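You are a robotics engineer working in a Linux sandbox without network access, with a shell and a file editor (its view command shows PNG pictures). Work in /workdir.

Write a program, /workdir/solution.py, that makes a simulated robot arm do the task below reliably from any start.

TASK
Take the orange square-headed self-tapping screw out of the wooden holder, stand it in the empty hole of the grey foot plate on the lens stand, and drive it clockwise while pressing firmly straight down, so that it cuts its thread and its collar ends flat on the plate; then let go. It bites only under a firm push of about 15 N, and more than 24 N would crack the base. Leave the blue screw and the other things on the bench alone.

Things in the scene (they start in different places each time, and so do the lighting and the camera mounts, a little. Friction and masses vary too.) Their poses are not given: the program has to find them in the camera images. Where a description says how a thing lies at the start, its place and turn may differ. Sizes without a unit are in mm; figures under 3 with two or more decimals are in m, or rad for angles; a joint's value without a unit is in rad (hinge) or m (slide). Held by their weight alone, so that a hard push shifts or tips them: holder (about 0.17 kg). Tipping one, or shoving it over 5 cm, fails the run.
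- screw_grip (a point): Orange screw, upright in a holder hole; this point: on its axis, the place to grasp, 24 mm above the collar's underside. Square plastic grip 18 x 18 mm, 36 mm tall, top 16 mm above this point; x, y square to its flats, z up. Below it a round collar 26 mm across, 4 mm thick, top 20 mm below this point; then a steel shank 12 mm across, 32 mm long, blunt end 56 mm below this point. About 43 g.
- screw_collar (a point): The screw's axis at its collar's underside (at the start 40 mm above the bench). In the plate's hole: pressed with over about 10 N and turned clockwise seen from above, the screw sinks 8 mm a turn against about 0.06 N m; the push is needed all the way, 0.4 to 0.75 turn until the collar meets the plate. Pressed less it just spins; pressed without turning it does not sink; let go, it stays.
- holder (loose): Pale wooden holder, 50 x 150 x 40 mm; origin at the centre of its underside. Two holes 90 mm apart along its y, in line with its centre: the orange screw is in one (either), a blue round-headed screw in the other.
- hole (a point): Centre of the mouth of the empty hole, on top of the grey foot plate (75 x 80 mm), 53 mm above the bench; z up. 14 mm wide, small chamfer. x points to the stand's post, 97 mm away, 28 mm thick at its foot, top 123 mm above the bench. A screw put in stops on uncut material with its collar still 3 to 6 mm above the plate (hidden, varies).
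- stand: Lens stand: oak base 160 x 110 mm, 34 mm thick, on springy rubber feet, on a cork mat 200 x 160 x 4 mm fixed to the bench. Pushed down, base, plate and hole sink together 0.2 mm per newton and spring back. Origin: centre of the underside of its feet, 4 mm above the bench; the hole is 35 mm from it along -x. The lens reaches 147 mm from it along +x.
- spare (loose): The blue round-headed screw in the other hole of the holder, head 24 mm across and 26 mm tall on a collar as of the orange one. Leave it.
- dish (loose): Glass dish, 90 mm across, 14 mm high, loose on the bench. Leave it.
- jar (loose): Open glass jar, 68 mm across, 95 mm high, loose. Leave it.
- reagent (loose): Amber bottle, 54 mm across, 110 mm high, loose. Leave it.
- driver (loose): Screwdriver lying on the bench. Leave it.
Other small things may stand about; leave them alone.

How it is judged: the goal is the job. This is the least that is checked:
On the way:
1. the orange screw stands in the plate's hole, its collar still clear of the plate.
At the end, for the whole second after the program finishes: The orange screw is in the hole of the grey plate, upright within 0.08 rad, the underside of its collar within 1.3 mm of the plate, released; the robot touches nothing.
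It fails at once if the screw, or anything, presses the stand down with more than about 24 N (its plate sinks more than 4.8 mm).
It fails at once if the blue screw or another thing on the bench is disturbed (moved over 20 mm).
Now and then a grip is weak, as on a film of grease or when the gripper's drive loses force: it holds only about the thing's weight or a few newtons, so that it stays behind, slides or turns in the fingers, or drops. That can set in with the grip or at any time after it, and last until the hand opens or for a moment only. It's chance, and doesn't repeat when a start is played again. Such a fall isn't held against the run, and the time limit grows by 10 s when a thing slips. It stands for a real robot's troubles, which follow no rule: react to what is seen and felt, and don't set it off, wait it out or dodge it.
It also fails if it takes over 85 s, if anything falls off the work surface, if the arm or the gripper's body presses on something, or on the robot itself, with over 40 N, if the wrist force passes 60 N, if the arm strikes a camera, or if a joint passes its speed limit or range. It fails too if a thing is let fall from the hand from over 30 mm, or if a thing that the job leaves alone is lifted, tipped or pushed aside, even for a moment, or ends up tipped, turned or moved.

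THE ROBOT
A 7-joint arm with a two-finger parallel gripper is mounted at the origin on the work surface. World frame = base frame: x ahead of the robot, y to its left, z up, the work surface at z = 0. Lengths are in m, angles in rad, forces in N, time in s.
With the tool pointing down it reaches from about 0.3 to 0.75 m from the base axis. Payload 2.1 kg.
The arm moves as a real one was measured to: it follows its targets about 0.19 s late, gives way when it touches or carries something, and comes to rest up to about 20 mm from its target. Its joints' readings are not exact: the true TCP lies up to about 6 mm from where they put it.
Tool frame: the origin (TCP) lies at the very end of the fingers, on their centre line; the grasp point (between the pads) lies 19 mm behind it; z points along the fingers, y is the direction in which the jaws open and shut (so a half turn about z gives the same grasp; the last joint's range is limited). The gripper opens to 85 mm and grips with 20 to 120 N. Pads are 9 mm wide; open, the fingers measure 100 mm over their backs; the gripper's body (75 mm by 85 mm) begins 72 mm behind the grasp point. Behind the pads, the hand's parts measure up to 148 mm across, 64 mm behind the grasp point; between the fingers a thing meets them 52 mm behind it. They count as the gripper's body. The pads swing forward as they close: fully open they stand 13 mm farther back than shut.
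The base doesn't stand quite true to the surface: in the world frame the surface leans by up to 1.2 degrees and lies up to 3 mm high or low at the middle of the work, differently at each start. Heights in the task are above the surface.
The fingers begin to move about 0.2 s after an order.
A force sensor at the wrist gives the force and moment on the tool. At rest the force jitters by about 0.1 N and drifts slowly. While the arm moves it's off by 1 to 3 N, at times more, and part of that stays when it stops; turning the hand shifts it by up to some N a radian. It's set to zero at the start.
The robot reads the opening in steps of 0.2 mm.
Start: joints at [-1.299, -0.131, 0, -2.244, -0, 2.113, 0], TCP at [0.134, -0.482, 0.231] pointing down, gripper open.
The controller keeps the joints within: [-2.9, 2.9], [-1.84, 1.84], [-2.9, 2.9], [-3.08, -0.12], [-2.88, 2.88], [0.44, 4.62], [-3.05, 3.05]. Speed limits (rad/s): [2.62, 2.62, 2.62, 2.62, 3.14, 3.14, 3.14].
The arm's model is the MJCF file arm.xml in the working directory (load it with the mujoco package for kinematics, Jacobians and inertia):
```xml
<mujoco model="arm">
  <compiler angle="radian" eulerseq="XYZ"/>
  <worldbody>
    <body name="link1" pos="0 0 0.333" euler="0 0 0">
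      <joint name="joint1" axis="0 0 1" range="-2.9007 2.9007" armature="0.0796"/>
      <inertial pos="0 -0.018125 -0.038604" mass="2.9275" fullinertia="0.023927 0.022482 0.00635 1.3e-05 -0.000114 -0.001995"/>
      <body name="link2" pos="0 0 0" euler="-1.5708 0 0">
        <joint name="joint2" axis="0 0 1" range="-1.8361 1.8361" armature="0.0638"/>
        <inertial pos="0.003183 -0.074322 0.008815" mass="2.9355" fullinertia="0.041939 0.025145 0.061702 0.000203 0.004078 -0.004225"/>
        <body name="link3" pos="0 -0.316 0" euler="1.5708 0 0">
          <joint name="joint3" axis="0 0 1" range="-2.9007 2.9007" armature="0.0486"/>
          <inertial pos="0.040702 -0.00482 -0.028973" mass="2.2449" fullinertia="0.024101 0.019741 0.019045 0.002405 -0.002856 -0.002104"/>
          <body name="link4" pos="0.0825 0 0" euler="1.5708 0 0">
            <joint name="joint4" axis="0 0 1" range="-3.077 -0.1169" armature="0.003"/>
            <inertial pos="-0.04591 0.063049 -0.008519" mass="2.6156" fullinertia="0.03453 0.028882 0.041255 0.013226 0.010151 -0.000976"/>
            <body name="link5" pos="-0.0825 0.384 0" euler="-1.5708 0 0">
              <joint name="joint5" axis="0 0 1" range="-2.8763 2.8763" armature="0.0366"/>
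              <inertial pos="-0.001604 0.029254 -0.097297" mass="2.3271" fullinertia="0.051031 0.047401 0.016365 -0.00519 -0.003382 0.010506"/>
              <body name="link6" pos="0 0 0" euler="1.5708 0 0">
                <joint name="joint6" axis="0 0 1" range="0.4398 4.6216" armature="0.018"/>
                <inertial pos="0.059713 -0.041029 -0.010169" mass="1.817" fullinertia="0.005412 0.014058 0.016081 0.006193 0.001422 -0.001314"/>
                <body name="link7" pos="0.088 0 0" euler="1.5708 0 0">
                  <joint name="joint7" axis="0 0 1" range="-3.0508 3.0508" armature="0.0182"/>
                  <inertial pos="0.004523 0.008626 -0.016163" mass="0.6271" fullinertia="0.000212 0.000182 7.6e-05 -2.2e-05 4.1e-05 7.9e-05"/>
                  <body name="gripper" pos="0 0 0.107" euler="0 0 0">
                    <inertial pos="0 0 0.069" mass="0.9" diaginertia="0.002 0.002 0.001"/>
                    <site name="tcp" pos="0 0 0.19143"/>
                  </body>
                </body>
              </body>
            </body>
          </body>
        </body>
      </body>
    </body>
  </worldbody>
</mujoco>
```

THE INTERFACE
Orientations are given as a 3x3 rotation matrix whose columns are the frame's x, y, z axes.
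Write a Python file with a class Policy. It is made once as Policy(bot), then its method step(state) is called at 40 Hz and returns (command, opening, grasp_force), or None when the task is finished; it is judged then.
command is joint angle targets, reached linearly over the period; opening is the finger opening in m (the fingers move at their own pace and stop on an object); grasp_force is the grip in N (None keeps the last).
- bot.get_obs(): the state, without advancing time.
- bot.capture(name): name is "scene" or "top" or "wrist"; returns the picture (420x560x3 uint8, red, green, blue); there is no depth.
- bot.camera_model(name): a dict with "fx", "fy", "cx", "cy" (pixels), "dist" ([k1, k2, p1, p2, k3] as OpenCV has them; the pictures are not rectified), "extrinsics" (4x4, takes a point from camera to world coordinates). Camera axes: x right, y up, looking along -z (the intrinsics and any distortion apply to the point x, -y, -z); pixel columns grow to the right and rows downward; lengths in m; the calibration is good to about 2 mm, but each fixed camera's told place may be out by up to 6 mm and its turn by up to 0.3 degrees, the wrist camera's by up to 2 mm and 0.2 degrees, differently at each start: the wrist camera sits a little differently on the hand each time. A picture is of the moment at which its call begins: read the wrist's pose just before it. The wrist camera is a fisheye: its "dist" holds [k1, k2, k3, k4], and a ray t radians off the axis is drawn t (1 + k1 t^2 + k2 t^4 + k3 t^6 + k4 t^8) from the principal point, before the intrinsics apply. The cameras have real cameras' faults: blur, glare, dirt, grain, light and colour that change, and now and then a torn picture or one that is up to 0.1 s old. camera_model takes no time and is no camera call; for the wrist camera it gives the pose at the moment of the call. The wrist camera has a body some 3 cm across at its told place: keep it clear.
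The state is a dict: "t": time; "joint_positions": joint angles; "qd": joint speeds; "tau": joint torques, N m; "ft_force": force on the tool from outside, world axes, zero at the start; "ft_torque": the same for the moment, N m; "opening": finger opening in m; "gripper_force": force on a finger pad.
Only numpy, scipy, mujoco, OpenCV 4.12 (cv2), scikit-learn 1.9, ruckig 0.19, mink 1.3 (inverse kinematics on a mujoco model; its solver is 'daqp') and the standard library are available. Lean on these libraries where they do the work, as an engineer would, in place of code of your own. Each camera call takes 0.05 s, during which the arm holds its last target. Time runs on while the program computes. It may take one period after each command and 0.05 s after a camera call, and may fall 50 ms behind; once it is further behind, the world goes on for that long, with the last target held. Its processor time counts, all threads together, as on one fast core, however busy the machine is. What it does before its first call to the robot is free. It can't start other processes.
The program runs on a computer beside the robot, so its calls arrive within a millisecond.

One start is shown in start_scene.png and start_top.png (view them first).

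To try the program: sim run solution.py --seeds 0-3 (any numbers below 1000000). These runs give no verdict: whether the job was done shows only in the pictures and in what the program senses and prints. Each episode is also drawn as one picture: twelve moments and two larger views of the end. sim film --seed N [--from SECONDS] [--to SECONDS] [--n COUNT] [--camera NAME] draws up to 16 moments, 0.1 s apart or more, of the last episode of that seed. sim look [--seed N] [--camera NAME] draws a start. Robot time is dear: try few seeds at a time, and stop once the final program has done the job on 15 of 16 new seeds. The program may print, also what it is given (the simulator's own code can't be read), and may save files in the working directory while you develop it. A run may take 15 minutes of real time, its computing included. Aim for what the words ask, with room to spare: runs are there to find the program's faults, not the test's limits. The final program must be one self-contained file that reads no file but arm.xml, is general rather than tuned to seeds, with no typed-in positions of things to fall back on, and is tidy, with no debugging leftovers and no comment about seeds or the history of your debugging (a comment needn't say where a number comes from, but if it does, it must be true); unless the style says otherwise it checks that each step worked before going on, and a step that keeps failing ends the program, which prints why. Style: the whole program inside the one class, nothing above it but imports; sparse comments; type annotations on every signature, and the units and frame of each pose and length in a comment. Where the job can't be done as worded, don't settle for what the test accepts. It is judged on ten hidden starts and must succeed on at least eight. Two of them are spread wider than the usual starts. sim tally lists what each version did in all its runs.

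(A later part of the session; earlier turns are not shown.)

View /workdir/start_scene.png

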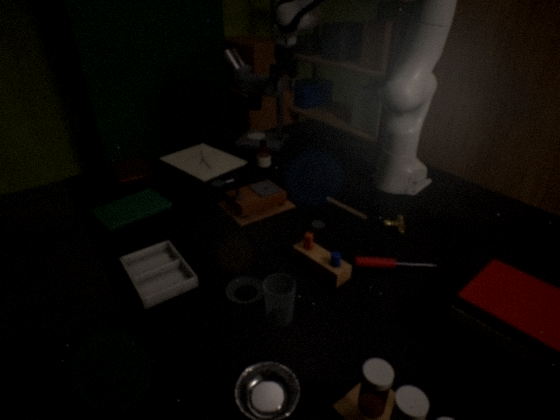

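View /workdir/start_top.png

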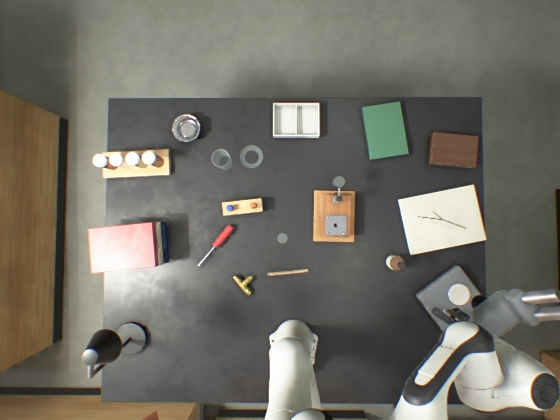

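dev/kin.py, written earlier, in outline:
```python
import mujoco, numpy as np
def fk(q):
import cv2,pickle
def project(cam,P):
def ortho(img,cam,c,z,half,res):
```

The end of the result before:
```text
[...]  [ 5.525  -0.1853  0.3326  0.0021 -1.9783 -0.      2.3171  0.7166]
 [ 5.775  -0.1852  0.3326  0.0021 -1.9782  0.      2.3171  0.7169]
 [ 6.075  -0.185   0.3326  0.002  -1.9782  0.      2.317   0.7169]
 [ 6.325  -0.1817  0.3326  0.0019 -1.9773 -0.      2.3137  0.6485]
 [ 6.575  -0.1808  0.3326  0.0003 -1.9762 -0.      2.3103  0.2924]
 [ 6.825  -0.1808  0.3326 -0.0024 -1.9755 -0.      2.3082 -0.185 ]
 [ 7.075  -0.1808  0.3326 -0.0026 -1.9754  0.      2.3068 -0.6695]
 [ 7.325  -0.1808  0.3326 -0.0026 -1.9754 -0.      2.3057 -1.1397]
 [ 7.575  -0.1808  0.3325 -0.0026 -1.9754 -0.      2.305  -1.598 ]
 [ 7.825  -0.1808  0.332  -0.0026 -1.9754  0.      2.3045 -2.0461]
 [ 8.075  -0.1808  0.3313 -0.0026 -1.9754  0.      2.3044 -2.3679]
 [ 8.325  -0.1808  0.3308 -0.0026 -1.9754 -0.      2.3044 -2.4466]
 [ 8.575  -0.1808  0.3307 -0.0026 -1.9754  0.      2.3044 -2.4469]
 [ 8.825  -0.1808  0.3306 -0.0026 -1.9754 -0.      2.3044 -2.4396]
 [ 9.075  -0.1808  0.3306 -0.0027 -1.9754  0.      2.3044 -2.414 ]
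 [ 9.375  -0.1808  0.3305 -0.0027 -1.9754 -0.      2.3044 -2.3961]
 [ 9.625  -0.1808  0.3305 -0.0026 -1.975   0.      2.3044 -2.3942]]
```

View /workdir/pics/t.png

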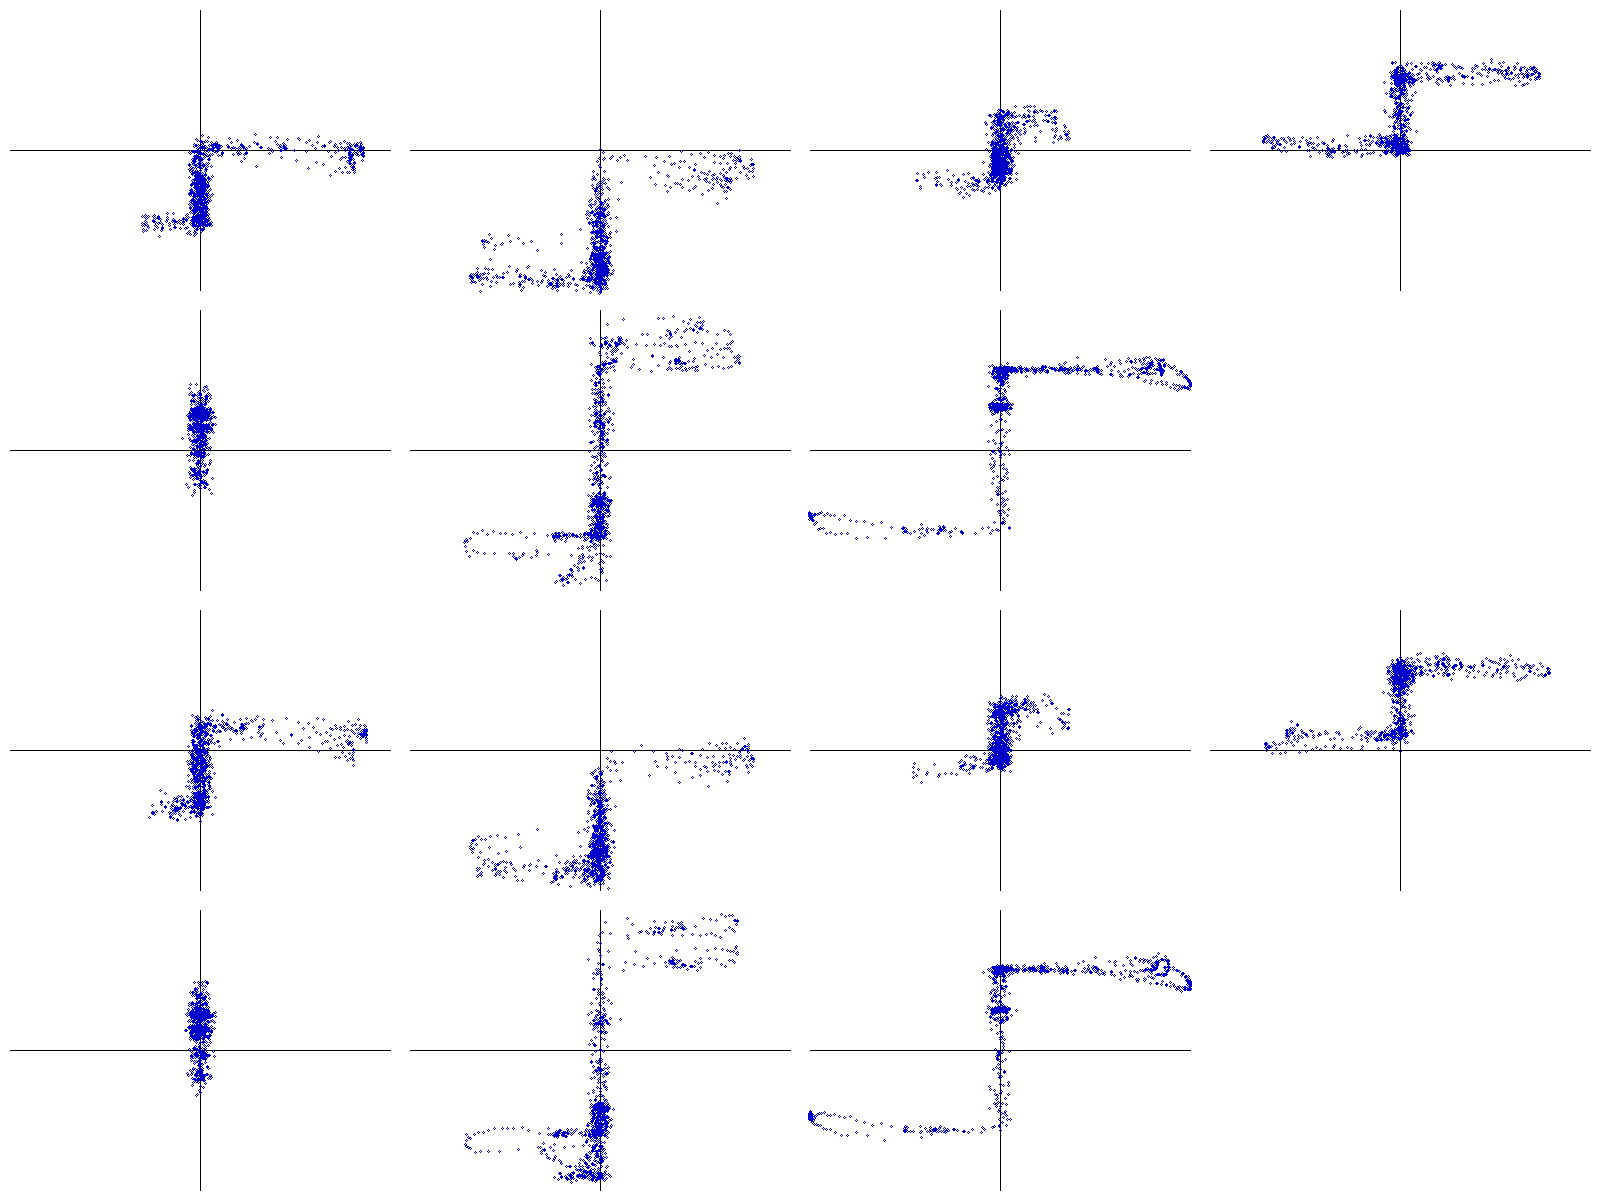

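```bash
cd /workdir; cat > dev/id2.py <<'E'
from kin import *
for k in (0,1):
    log,pics,info=pickle.load(open(f'data/p1_{k}.pkl','rb'))
    A=lambda n:np.array([l[n] for l in log]); t=A('t'); q=A('joint_positions'); cmd=A('cmd'); qd=A('qd'); tau=A('tau')
    Js=[];g=[]
    for a,v in zip(q,qd):
        d.qpos[:]=a; d.qvel[:]=v; mujoco.mj_forward(m,d); g.append(d.qfrc_bias.copy()); J=np.zeros((6,7)); mujoco.mj_jac(m,d,J[:3],J[3:],d.xpos[-1],m.nbody-1); Js.append(J)
    y=tau-np.array(g)
    for lag in (.075,.085,.095,.105,.115):
        e=np.array([np.interp(t-lag,t,c) for c in cmd.T]).T-q; rows=[];Y=[]
        for i in range(10,len(t)):
            J=Js[i]; Jt=J[:3].T@J[:3]; Jr=J[3:].T@J[3:]
            rows.append(np.c_[np.diag(e[i]),Jt@e[i],Jr@e[i],-np.diag(qd[i]),-Jt@qd[i],-Jr@qd[i],np.eye(7)]); Y.append(y[i])
        X=np.vstack(rows);Y=np.concatenate(Y); c=np.linalg.lstsq(X,Y,rcond=None)[0]
        print(k,lag,'rms',(X@c-Y).reshape(-1,7).std(0),'\n K',c[:9],'\n D',c[9:18],'\n b',c[18:])
    # force bias
    R=np.array([fk(a)[:3,:3] for a in q]); F=A('ft_force'); M=A('ft_torque')
    for Z in (F,M):
        X=(R-R[0])[:,:,:2].reshape(-1,2); b=np.linalg.lstsq(X,Z.ravel(),rcond=None)[0]; print('bias',b,(Z.ravel()-X@b).reshape(-1,3).std(0))
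E
python dev/id2.py
cat > dev/v4.py <<'E'
from kin import *
r=[]
for k in (0,1):
    log,pics,info=pickle.load(open(f'data/p1_{k}.pkl','rb'))
    r.append(np.hstack([ortho(im,cam,info[0],.053,(.06,.06),.0003)[::-1,::-1,::-1] for tag,q,cam,im in pics[:3]]))
    r.append(np.hstack([ortho(im,cam,info[1],.08,(.04,.04),.0002)[::-1,::-1,::-1] for tag,q,cam,im in pics[3:]]))
cv2.imwrite('pics/t.png',np.vstack(r))
E
python dev/v4.py
```

View /workdir/pics/t.png

```text
0 0.075 rms [0.1278 0.1751 0.1155 0.1315 0.0409 0.0496 0.1018] 
 K [ 37.828   29.0244  50.9362  28.5447 199.2455  24.9195   8.942  338.5928  12.0367] 
 D [ 5.8672  6.1601  4.184   6.7287 -2.6424  2.5642  1.1731 37.1115  1.8561] 
 b [-0.4599 -0.1544 -0.3654  0.1582  0.0457  0.0263  0.0296]
0 0.085 rms [0.1016 0.144  0.1001 0.107  0.0262 0.0348 0.0636] 
 K [ 38.8004  29.9974  50.6045  28.6734 129.2429  24.7058   9.3814 363.8907  13.7833] 
 D [ 5.5923  6.5738  4.2898  6.646  -2.0285  2.3507  1.1539 37.0177  1.9937] 
 b [-0.4217 -0.0042 -0.3327  0.0858  0.0219  0.008   0.0041]
0 0.095 rms [0.0924 0.1196 0.0962 0.0988 0.0144 0.027  0.0236] 
 K [ 39.7002  31.1737  50.076   28.5264  63.4566  24.4803   9.345  389.7445  15.4663] 
 D [ 5.276   7.0379  4.0712  6.4945 -1.4006  2.1251  1.0599 36.5643  2.088 ] 
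 b [-0.384   0.153  -0.2978  0.0107 -0.0007 -0.0106 -0.016 ]
0 0.105 rms [0.1126 0.1132 0.1099 0.1136 0.0227 0.0298 0.032 ] 
 K [ 40.3083  32.645   49.5301  28.0592  19.2415  24.3649   8.7382 413.6128  16.7791] 
 D [ 4.8987  7.5169  3.5825  6.247  -0.8482  1.8955  0.8926 35.4443  2.1001] 
 b [-0.3536  0.3057 -0.2667 -0.0597 -0.0174 -0.0261 -0.0262]
0 0.115 rms [0.1525 0.1312 0.1373 0.1444 0.0401 0.0383 0.0699] 
 K [ 40.5561  34.4114  49.0549  27.2845   1.411   24.4074   7.687  434.5181  17.6256] 
 D [ 4.4645  7.9874  2.8467  5.9104 -0.4073  1.6674  0.6837 33.6132  2.0293] 
 b [-0.3323  0.4486 -0.2416 -0.1224 -0.0267 -0.0373 -0.0264]
bias [-5.9619 -3.0488] [0.4903 0.4839 0.4904]
bias [ 0.1455 -0.2292] [0.0304 0.0244 0.052 ]
1 0.075 rms [0.1485 0.1326 0.1397 0.1125 0.0427 0.052  0.1081] 
 K [ 42.6556  27.0158  45.3443  25.1755 376.912   26.0655   9.9468 339.6211  10.6373] 
 D [ 6.5487  5.5131  1.7774  5.6282 -0.7262  2.739   1.3711 37.6558  1.5905] 
 b [0.0337 0.0619 0.0572 0.3106 0.0812 0.0678 0.0375]
1 0.085 rms [0.1358 0.0991 0.1404 0.0903 0.0311 0.0374 0.0705] 
 K [ 43.8426  28.4398  44.9073  25.2634 321.0651  26.1326  10.8341 362.624   11.8787] 
 D [ 6.2327  5.9735  1.2618  5.5392 -0.9797  2.5688  1.4026 37.4219  1.6724] 
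 b [0.0642 0.211  0.0834 0.2399 0.0651 0.059  0.0144]
1 0.095 rms [0.1416 0.0767 0.1521 0.0875 0.0227 0.0268 0.0334] 
 K [ 44.8472  30.1222  44.4766  25.0266 273.058   26.197   11.2587 386.0589  13.036 ] 
 D [ 5.8611  6.4893  0.5183  5.3668 -1.2733  2.386   1.3532 36.8515  1.7174] 
 b [ 0.0932  0.3678  0.1099  0.1676  0.0507  0.0495 -0.0033]
1 0.105 rms [0.1671 0.0855 0.1737 0.108  0.0261 0.0245 0.036 ] 
 K [ 45.4472  32.0939  44.2136  24.4211 245.4782  26.3096  11.0123 407.7387  13.9223] 
 D [ 5.42    7.0197 -0.3117  5.0857 -1.5615  2.1882  1.2098 35.6568  1.7021] 
 b [ 0.116   0.5213  0.1325  0.1003  0.0408  0.0413 -0.0114]
1 0.115 rms [0.205  0.1231 0.2018 0.1415 0.0381 0.0297 0.0705] 
 K [ 45.6165  34.2915  44.1586  23.4723 240.283   26.493   10.1727 426.9873  14.497 ] 
 D [ 4.9208  7.5329 -1.192   4.7083 -1.8219  1.979   1.0016 33.8129  1.6294] 
 b [ 0.1316  0.6667  0.1501  0.04    0.0359  0.0352 -0.0103]
bias [ 4.1679 -1.6237] [0.5192 0.5384 0.5385]
bias [ 0.0535 -0.0058] [0.0324 0.0242 0.0323]
```

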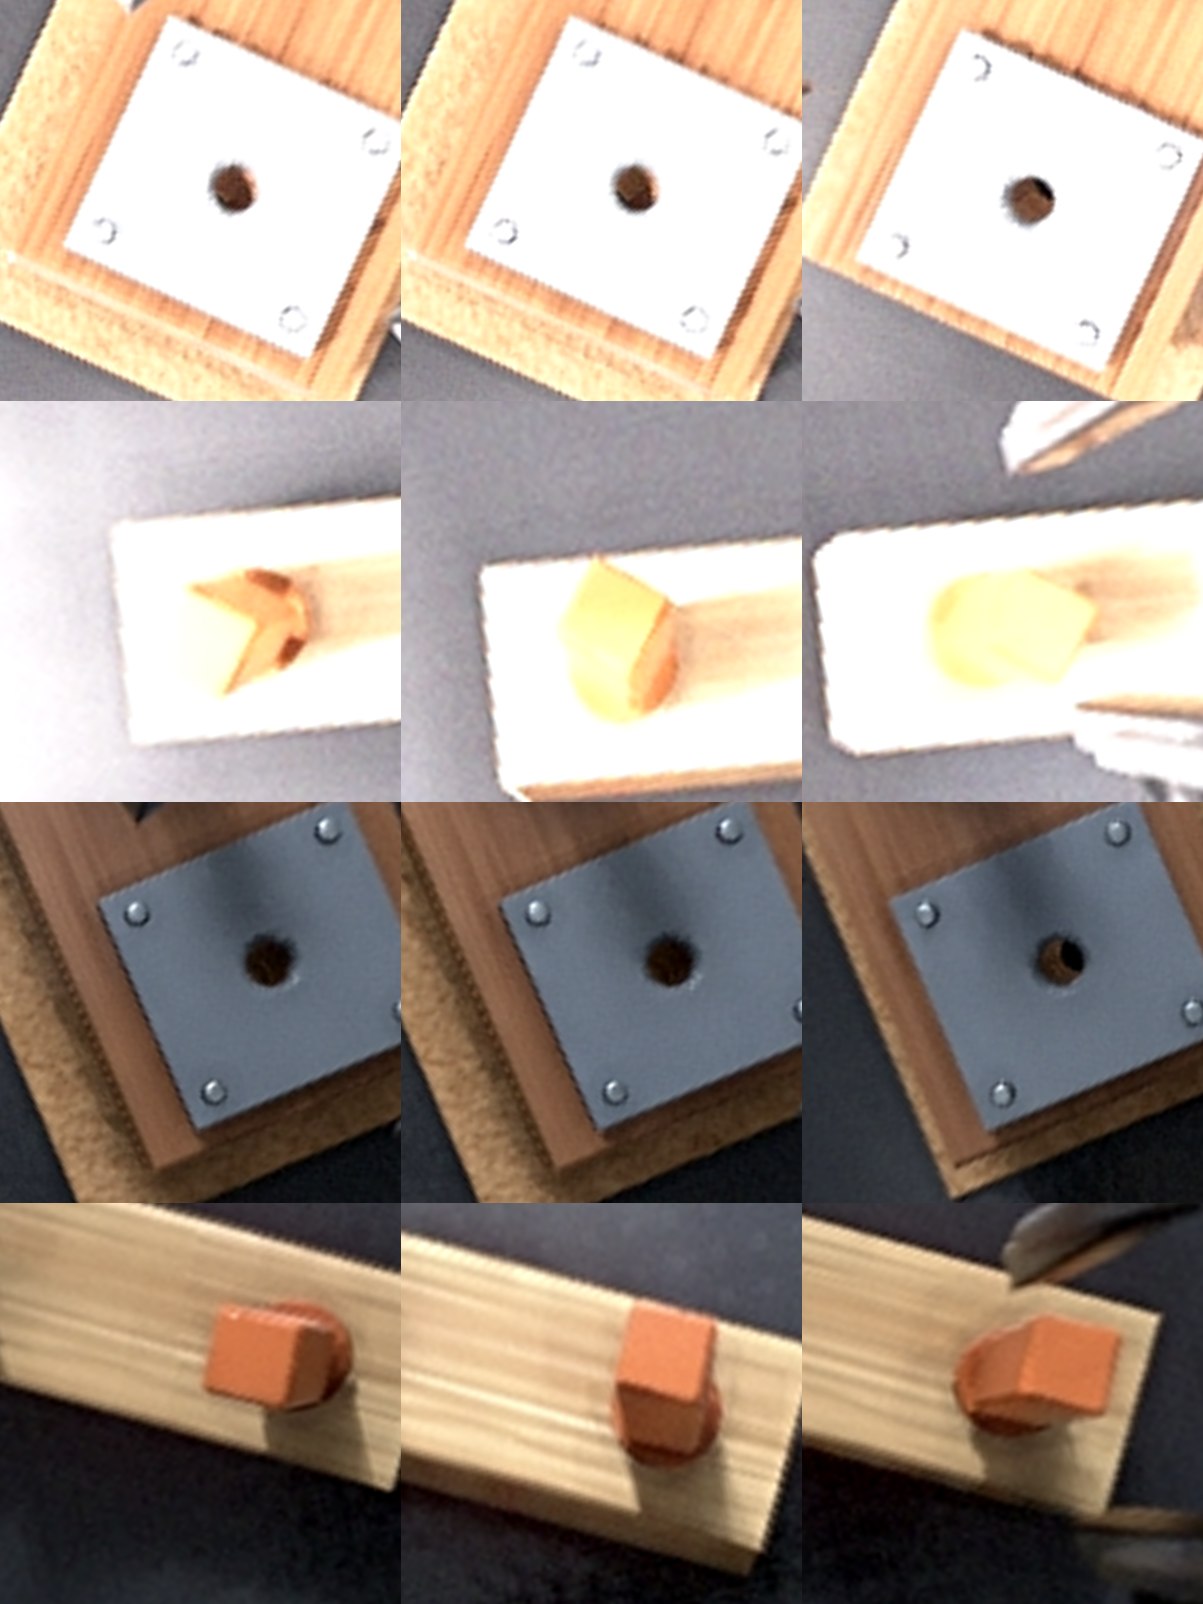

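```bash
cd /workdir; cat > dev/armsim.py <<'E'
from kin import *
KQ=np.array([40,30,50,25,35,25,10.]);DQ=np.array([4,6,5,5,3,2,1.]);KX=np.array([400]*3+[15]*3);DX=np.array([37]*3+[2]*3)
class Arm:
    def __init__(s,q,fr,bias):
        s.m=mujoco.MjModel.from_xml_path('/workdir/arm.xml'); s.m.opt.gravity[:]=0; s.m.opt.timestep=.0025; s.m.dof_frictionloss[:]=fr; s.m.dof_solimp[:,:2]=.999; s.m.dof_solref[:,0]=.005
        s.d=mujoco.MjData(s.m); s.d.qpos[:]=q; s.bias=bias; s.buf=[q.copy()]*28; s.last=q.copy(); mujoco.mj_forward(s.m,s.d); s.ext=None; s.F=np.zeros(3)
    def step(s,c):
        J=np.zeros((6,7)); Jt=np.zeros((3,7))
        for i in range(10):
            s.buf.append(s.last+(c-s.last)*(i+1)/10); u=s.buf.pop(0); d=s.d
            mujoco.mj_jac(s.m,d,J[:3],J[3:],d.xpos[-1],s.m.nbody-1)
            d.qfrc_applied[:]=(np.diag(KQ)+J.T@(KX[:,None]*J))@(u-d.qpos)-(np.diag(DQ)+J.T@(DX[:,None]*J))@d.qvel-s.bias
            if s.ext:
                mujoco.mj_jacSite(s.m,d,Jt,None,0); s.F=s.ext(d.site_xpos[0],Jt@d.qvel); d.qfrc_applied+=Jt.T@s.F
            mujoco.mj_step(s.m,d)
        s.last=c.copy()
FR=np.array([.95,1.3,.75,.9,.45,.6,.53])
if __name__=='__main__':
    log,pics,info=pickle.load(open(f'data/p1_0.pkl','rb'))
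    A=lambda n:np.array([l[n] for l in log]); t=A('t'); q=A('joint_positions'); cmd=A('cmd')
    a=Arm(q[0],FR,np.array([-.4,-1.9,.3,1.0,.15,.1,0])); Q=[]
    for i in range(len(t)):
        Q.append(a.d.qpos.copy())
        for _ in range(1 if i==len(t)-1 or i==0 else max(1,round((t[i+1]-t[i])/.025))): a.step(cmd[i])
    x=np.array([fk(a)[:3,3] for a in q]); xs=np.array([fk(a)[:3,3] for a in Q]); p=A('p')[:,:3]
    plot('pics/t.png',t,[('real',np.clip(x-p,-.015,.015)),('sim',np.clip(xs-p,-.015,.015))])
E
python dev/armsim.py
cat > dev/tune.py <<'E'
from armsim import *
import mink, sys, itertools
from ruckig import Ruckig, InputParameter, Trajectory
cfg=mink.Configuration(m); task=mink.FrameTask('tcp','site',1.0,0.5); post=mink.PostureTask(m,[0,0,0.02,0,0,0,0]); post.set_target(np.zeros(7))
def ik(p):
    c,n=np.cos(p[3]),np.sin(p[3]); R=np.array([[c,n,0],[n,-c,0],[0,0,-1.]])
    task.set_target(mink.SE3.from_rotation_and_translation(mink.SO3.from_matrix(R),p[:3]))
    for _ in range(2): cfg.integrate_inplace(mink.solve_ik(cfg,[task,post],1.0,'daqp',1e-8),1.0)
    return cfg.q.copy()
q0=np.array([-1.299,-.1265,0,-2.2436,0,2.1127,0]); cfg.update(q0); p=np.r_[fk(q0)[:3,3],-1.299]; P=[];marks=[]
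def move(g,v=.3,w=1.2):
    global p
    i=InputParameter(4); i.current_position=list(p); i.target_position=list(g); i.max_velocity=[v,v,v,1.8]; i.max_acceleration=[.8,.8,.8,5]; i.max_jerk=[5,5,5,30]
    T=Trajectory(4); Ruckig(4).calculate(i,T)
    for t in np.arange(0.025,T.duration+0.025,0.025): p=np.array(T.at_time(min(t,T.duration))[0]); P.append(p)
    for _ in range(int(w*40)): P.append(p)
    marks.append(len(P)-1)
move([.55,-.15,.13,-.9]);move([.55,-.15,.13,2.2]);move([.45,.22,.15,2.2]);move([.45,.22,.10,2.2]);move([.452,.221,.05,2.2],.05);move([.452,.221,.15,2.2],.08);move([.55,-.15,.15,2.2]);move([.55,-.15,.1,2.2],.08);move([.551,-.1515,.1,2.2]);move([.551,-.1515,.06,2.2],.02)
P=np.array(P); QR=np.array([ik(p) for p in P]); Ks=[];Ds=[];Ms=[]
for a in QR:
    d.qpos[:]=a; mujoco.mj_forward(m,d); J=np.zeros((6,7)); mujoco.mj_jac(m,d,J[:3],J[3:],d.xpos[-1],m.nbody-1); Ks.append(np.diag(KQ)+J.T@(KX[:,None]*J)); Ds.append(np.diag(DQ)+J.T@(DX[:,None]*J))
    M=np.zeros((7,7))
    for i in range(7): mujoco.mj_mulM(m,d,M[i],np.eye(7)[i])
    Ms.append(M)
def run(ki,ks,cf,eps,kp,fs=1,mff=1,bias=np.array([-.4,-1.9,.3,1.0,.15,.1,0])):
    a=Arm(q0,FR*fs,bias); I=np.zeros(7); X=[]
    for i in range(len(P)):
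        q=a.d.qpos.copy(); e=QR[max(i-4,0)]-q; v=(QR[i]-QR[max(i-1,0)])*40; acc=(QR[i]-2*QR[max(i-1,0)]+QR[max(i-2,0)])*1600; K=Ks[i]
        I+=.025*(ki*K@np.clip(e,-.01,.01)+ks*FR*np.tanh(e/eps))
        tau=I+Ds[i]@v+mff*Ms[i]@acc+FR*np.clip(0.9*np.tanh(v/.01)+cf*np.tanh(e/eps),-1,1)+kp*K@e
        a.step(QR[i]+np.linalg.solve(K,tau)); X.append(fk(q)[:3,3]-P[max(i-4,0),:3])
    return np.array(X)*1e3
if __name__=='__main__':
    res=[]
    for prm in itertools.product((1,2),(0,1,2.5),(0,.4,.7),(.0007,.002),(0,.4)):
        r=[]
        for fs in (.8,1.25):
            X=run(*prm,fs); r.append(np.mean([np.linalg.norm(X[k-16:k],axis=1).mean() for k in marks[1:]])); r.append(np.abs(X[-120:-48,:2]).max())
        res.append((sum(r),prm,np.round(r,2)))
    for r in sorted(res,key=lambda r:r[0])[:12]: print(r)
    b=sorted(res,key=lambda r:r[0])[0][1]
    plot('pics/t2.png',np.arange(len(P))*.025,[(str(fs),np.clip(run(*b,fs),-4,4)) for fs in (.7,1,1.3)])
    cv2.imwrite('pics/t.png',np.vstack([cv2.imread('pics/t.png'),cv2.imread('pics/t2.png')]))
E
time python dev/tune.py
```

View /workdir/pics/t.png

```text
(np.float64(3.98046202078297), (1, 1, 0.4, 0.0007, 0.4), array([0.48, 1.35, 0.71, 1.44]))
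(np.float64(4.039566306710173), (2, 0, 0.7, 0.002, 0.4), array([0.47, 1.22, 0.9 , 1.45]))
(np.float64(4.076301411829126), (2, 0, 0.7, 0.0007, 0), array([0.46, 1.6 , 0.67, 1.35]))
(np.float64(4.11006633057392), (1, 1, 0.4, 0.002, 0.4), array([0.44, 1.07, 0.86, 1.74]))
(np.float64(4.117462044902091), (1, 1, 0.7, 0.0007, 0.4), array([0.35, 1.51, 0.59, 1.67]))
(np.float64(4.152273861166948), (1, 1, 0.7, 0.0007, 0), array([0.36, 1.44, 0.54, 1.82]))
(np.float64(4.301091707180195), (1, 1, 0.4, 0.002, 0), array([0.55, 0.73, 0.78, 2.25]))
(np.float64(4.323522110256839), (2, 1, 0.4, 0.0007, 0.4), array([0.44, 1.27, 0.65, 1.96]))
(np.float64(4.513442594776601), (2, 0, 0.7, 0.0007, 0.4), array([0.43, 1.85, 0.81, 1.42]))
(np.float64(4.526943037397544), (2, 1, 0.4, 0.002, 0.4), array([0.4 , 2.35, 0.64, 1.14]))
(np.float64(4.527375071880044), (2, 0, 0.4, 0.002, 0.4), array([0.84, 1.06, 1.01, 1.61]))
(np.float64(4.625376364964044), (1, 1, 0.7, 0.002, 0.4), array([0.46, 1.78, 0.57, 1.82]))

real	0m48.452s
user	0m48.835s
sys	0m0.106s
```

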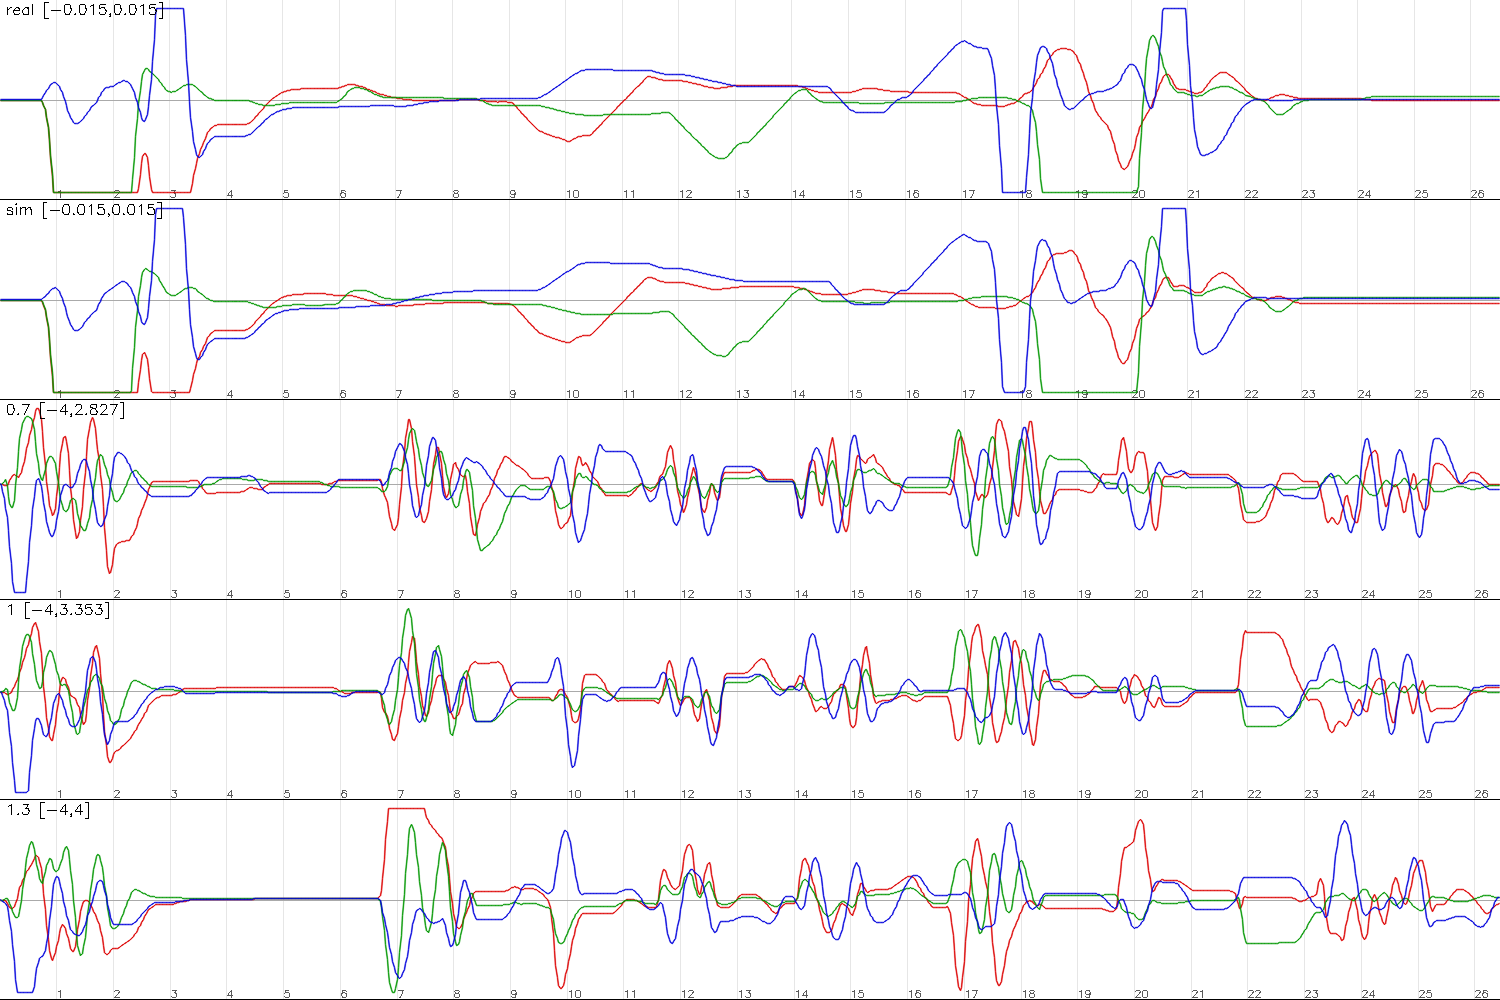

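```bash
cd /workdir; cat > dev/tune2.py <<'E'
from tune import *
from multiprocessing import Pool
def run(ki,ks,cf,eps,kp,h,vf,dith,fs=1,bias=np.array([-.4,-1.9,.3,1.0,.15,.1,0]),seed=0):
    rng=np.random.default_rng(seed)
    a=Arm(q0,FR*fs*rng.uniform(.9,1.1,7),bias); I=np.zeros(7); X=[]
    for i in range(len(P)):
        q=a.d.qpos.copy(); qd=a.d.qvel+rng.normal(0,.002,7); e=QR[max(i-4,0)]-q; v=(QR[i]-QR[max(i-1,0)])*40; acc=(QR[i]-2*QR[max(i-1,0)]+QR[max(i-2,0)])*1600; K=Ks[i]
        ep=e+h*((QR[max(i-3,0)]-QR[max(i-5,0)])*20-qd)
        I+=.025*(ki*K@np.clip(e,-.01,.01)+ks*FR*np.tanh(ep/eps))
        tau=I+Ds[i]@v+Ms[i]@acc+FR*(vf*np.tanh(v/.003)+cf*np.tanh(ep/eps))+kp*K@ep+dith*FR*(1,1,-1,-1)[i%4]
        a.step(QR[i]+np.linalg.solve(K,tau)); X.append(fk(q)[:3,3]-P[max(i-4,0),:3])
    return np.array(X)*1e3
def cost(prm):
    r=[]
    for s,fs in enumerate((.8,1,1.25)):
        X=run(*prm,fs,seed=s); r.append([np.mean([np.linalg.norm(X[k-16:k],axis=1).mean() for k in marks[1:]]),np.linalg.norm(X[-130:-48,:2],axis=1).mean(),np.linalg.norm(X[100:],axis=1).mean()])
    r=np.mean(r,0); return r.sum(),prm,r
if __name__=='__main__':
    rng=np.random.default_rng(0)
    for dm in (0,1):
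        lo=np.array([0,0,0,.0005,0,0,.3,.5*dm]);hi=np.array([3,2.5,.8,.004,.8,.2,1,1.6*dm])
        with Pool(4) as pl:
            res=sorted(pl.map(cost,list(rng.uniform(lo,hi,(100,8)))),key=lambda r:r[0])
            for it in range(2):
                E=np.array([r[1] for r in res[:10]]); res=sorted(res+pl.map(cost,list(np.clip(rng.normal(E.mean(0),E.std(0),(48,8)),lo,hi))),key=lambda r:r[0])
        for r in res[:5]: print(r)
        plot(f'pics/t{dm}.png',np.arange(len(P))*.025,[(str(fs),np.clip(run(*res[0][1],fs),-4,4)) for fs in (.7,1,1.3)])
    cv2.imwrite('pics/t.png',np.vstack([cv2.imread('pics/t0.png'),cv2.imread('pics/t1.png')]))
E
time OMP_NUM_THREADS=1 python dev/tune2.py
```

View /workdir/pics/t.png

```text
(np.float64(1.3531778572118807), array([2.4419, 2.1403, 0.4874, 0.0005, 0.4161, 0.1545, 0.6672, 0.    ]), array([0.2003, 0.4118, 0.7411]))
(np.float64(1.386174307347925), array([3.    , 1.6714, 0.4218, 0.0013, 0.1981, 0.1427, 0.6325, 0.    ]), array([0.233 , 0.3917, 0.7615]))
(np.float64(1.4137367248557928), array([2.4727, 1.9525, 0.2161, 0.0014, 0.5759, 0.1209, 0.892 , 0.    ]), array([0.2666, 0.3767, 0.7704]))
(np.float64(1.4351244543458437), array([2.5724, 1.9294, 0.4194, 0.0005, 0.3127, 0.1434, 0.7951, 0.    ]), array([0.2199, 0.4859, 0.7293]))
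(np.float64(1.4403382617940013), array([3.    , 1.3421, 0.2992, 0.0006, 0.4579, 0.1648, 0.7874, 0.    ]), array([0.216 , 0.4777, 0.7466]))
(np.float64(0.8492491487284066), array([1.8168, 1.7577, 0.3371, 0.0011, 0.2393, 0.1315, 0.8036, 1.0429]), array([0.1301, 0.2879, 0.4312]))
(np.float64(0.8554370327957856), array([2.4044, 1.6303, 0.2331, 0.001 , 0.2667, 0.1451, 0.7977, 1.0283]), array([0.1384, 0.2912, 0.4259]))
(np.float64(0.8738629782496332), array([1.8091, 1.6051, 0.3854, 0.0017, 0.1726, 0.1429, 0.8483, 1.0632]), array([0.1438, 0.2782, 0.4518]))
(np.float64(0.8743397798510628), array([1.4633, 1.5823, 0.3159, 0.0009, 0.0931, 0.1156, 0.8495, 0.8891]), array([0.1344, 0.2703, 0.4696]))
(np.float64(0.8762298362718962), array([2.0485, 1.9707, 0.2815, 0.0019, 0.2712, 0.1474, 0.8247, 1.1776]), array([0.1474, 0.2938, 0.4351]))
WARNING: Nan, Inf or huge value in QACC at DOF 3. The simulation is unstable. Time = 11.3100.


real	1m45.423s
user	6m26.310s
sys	0m0.309s
```

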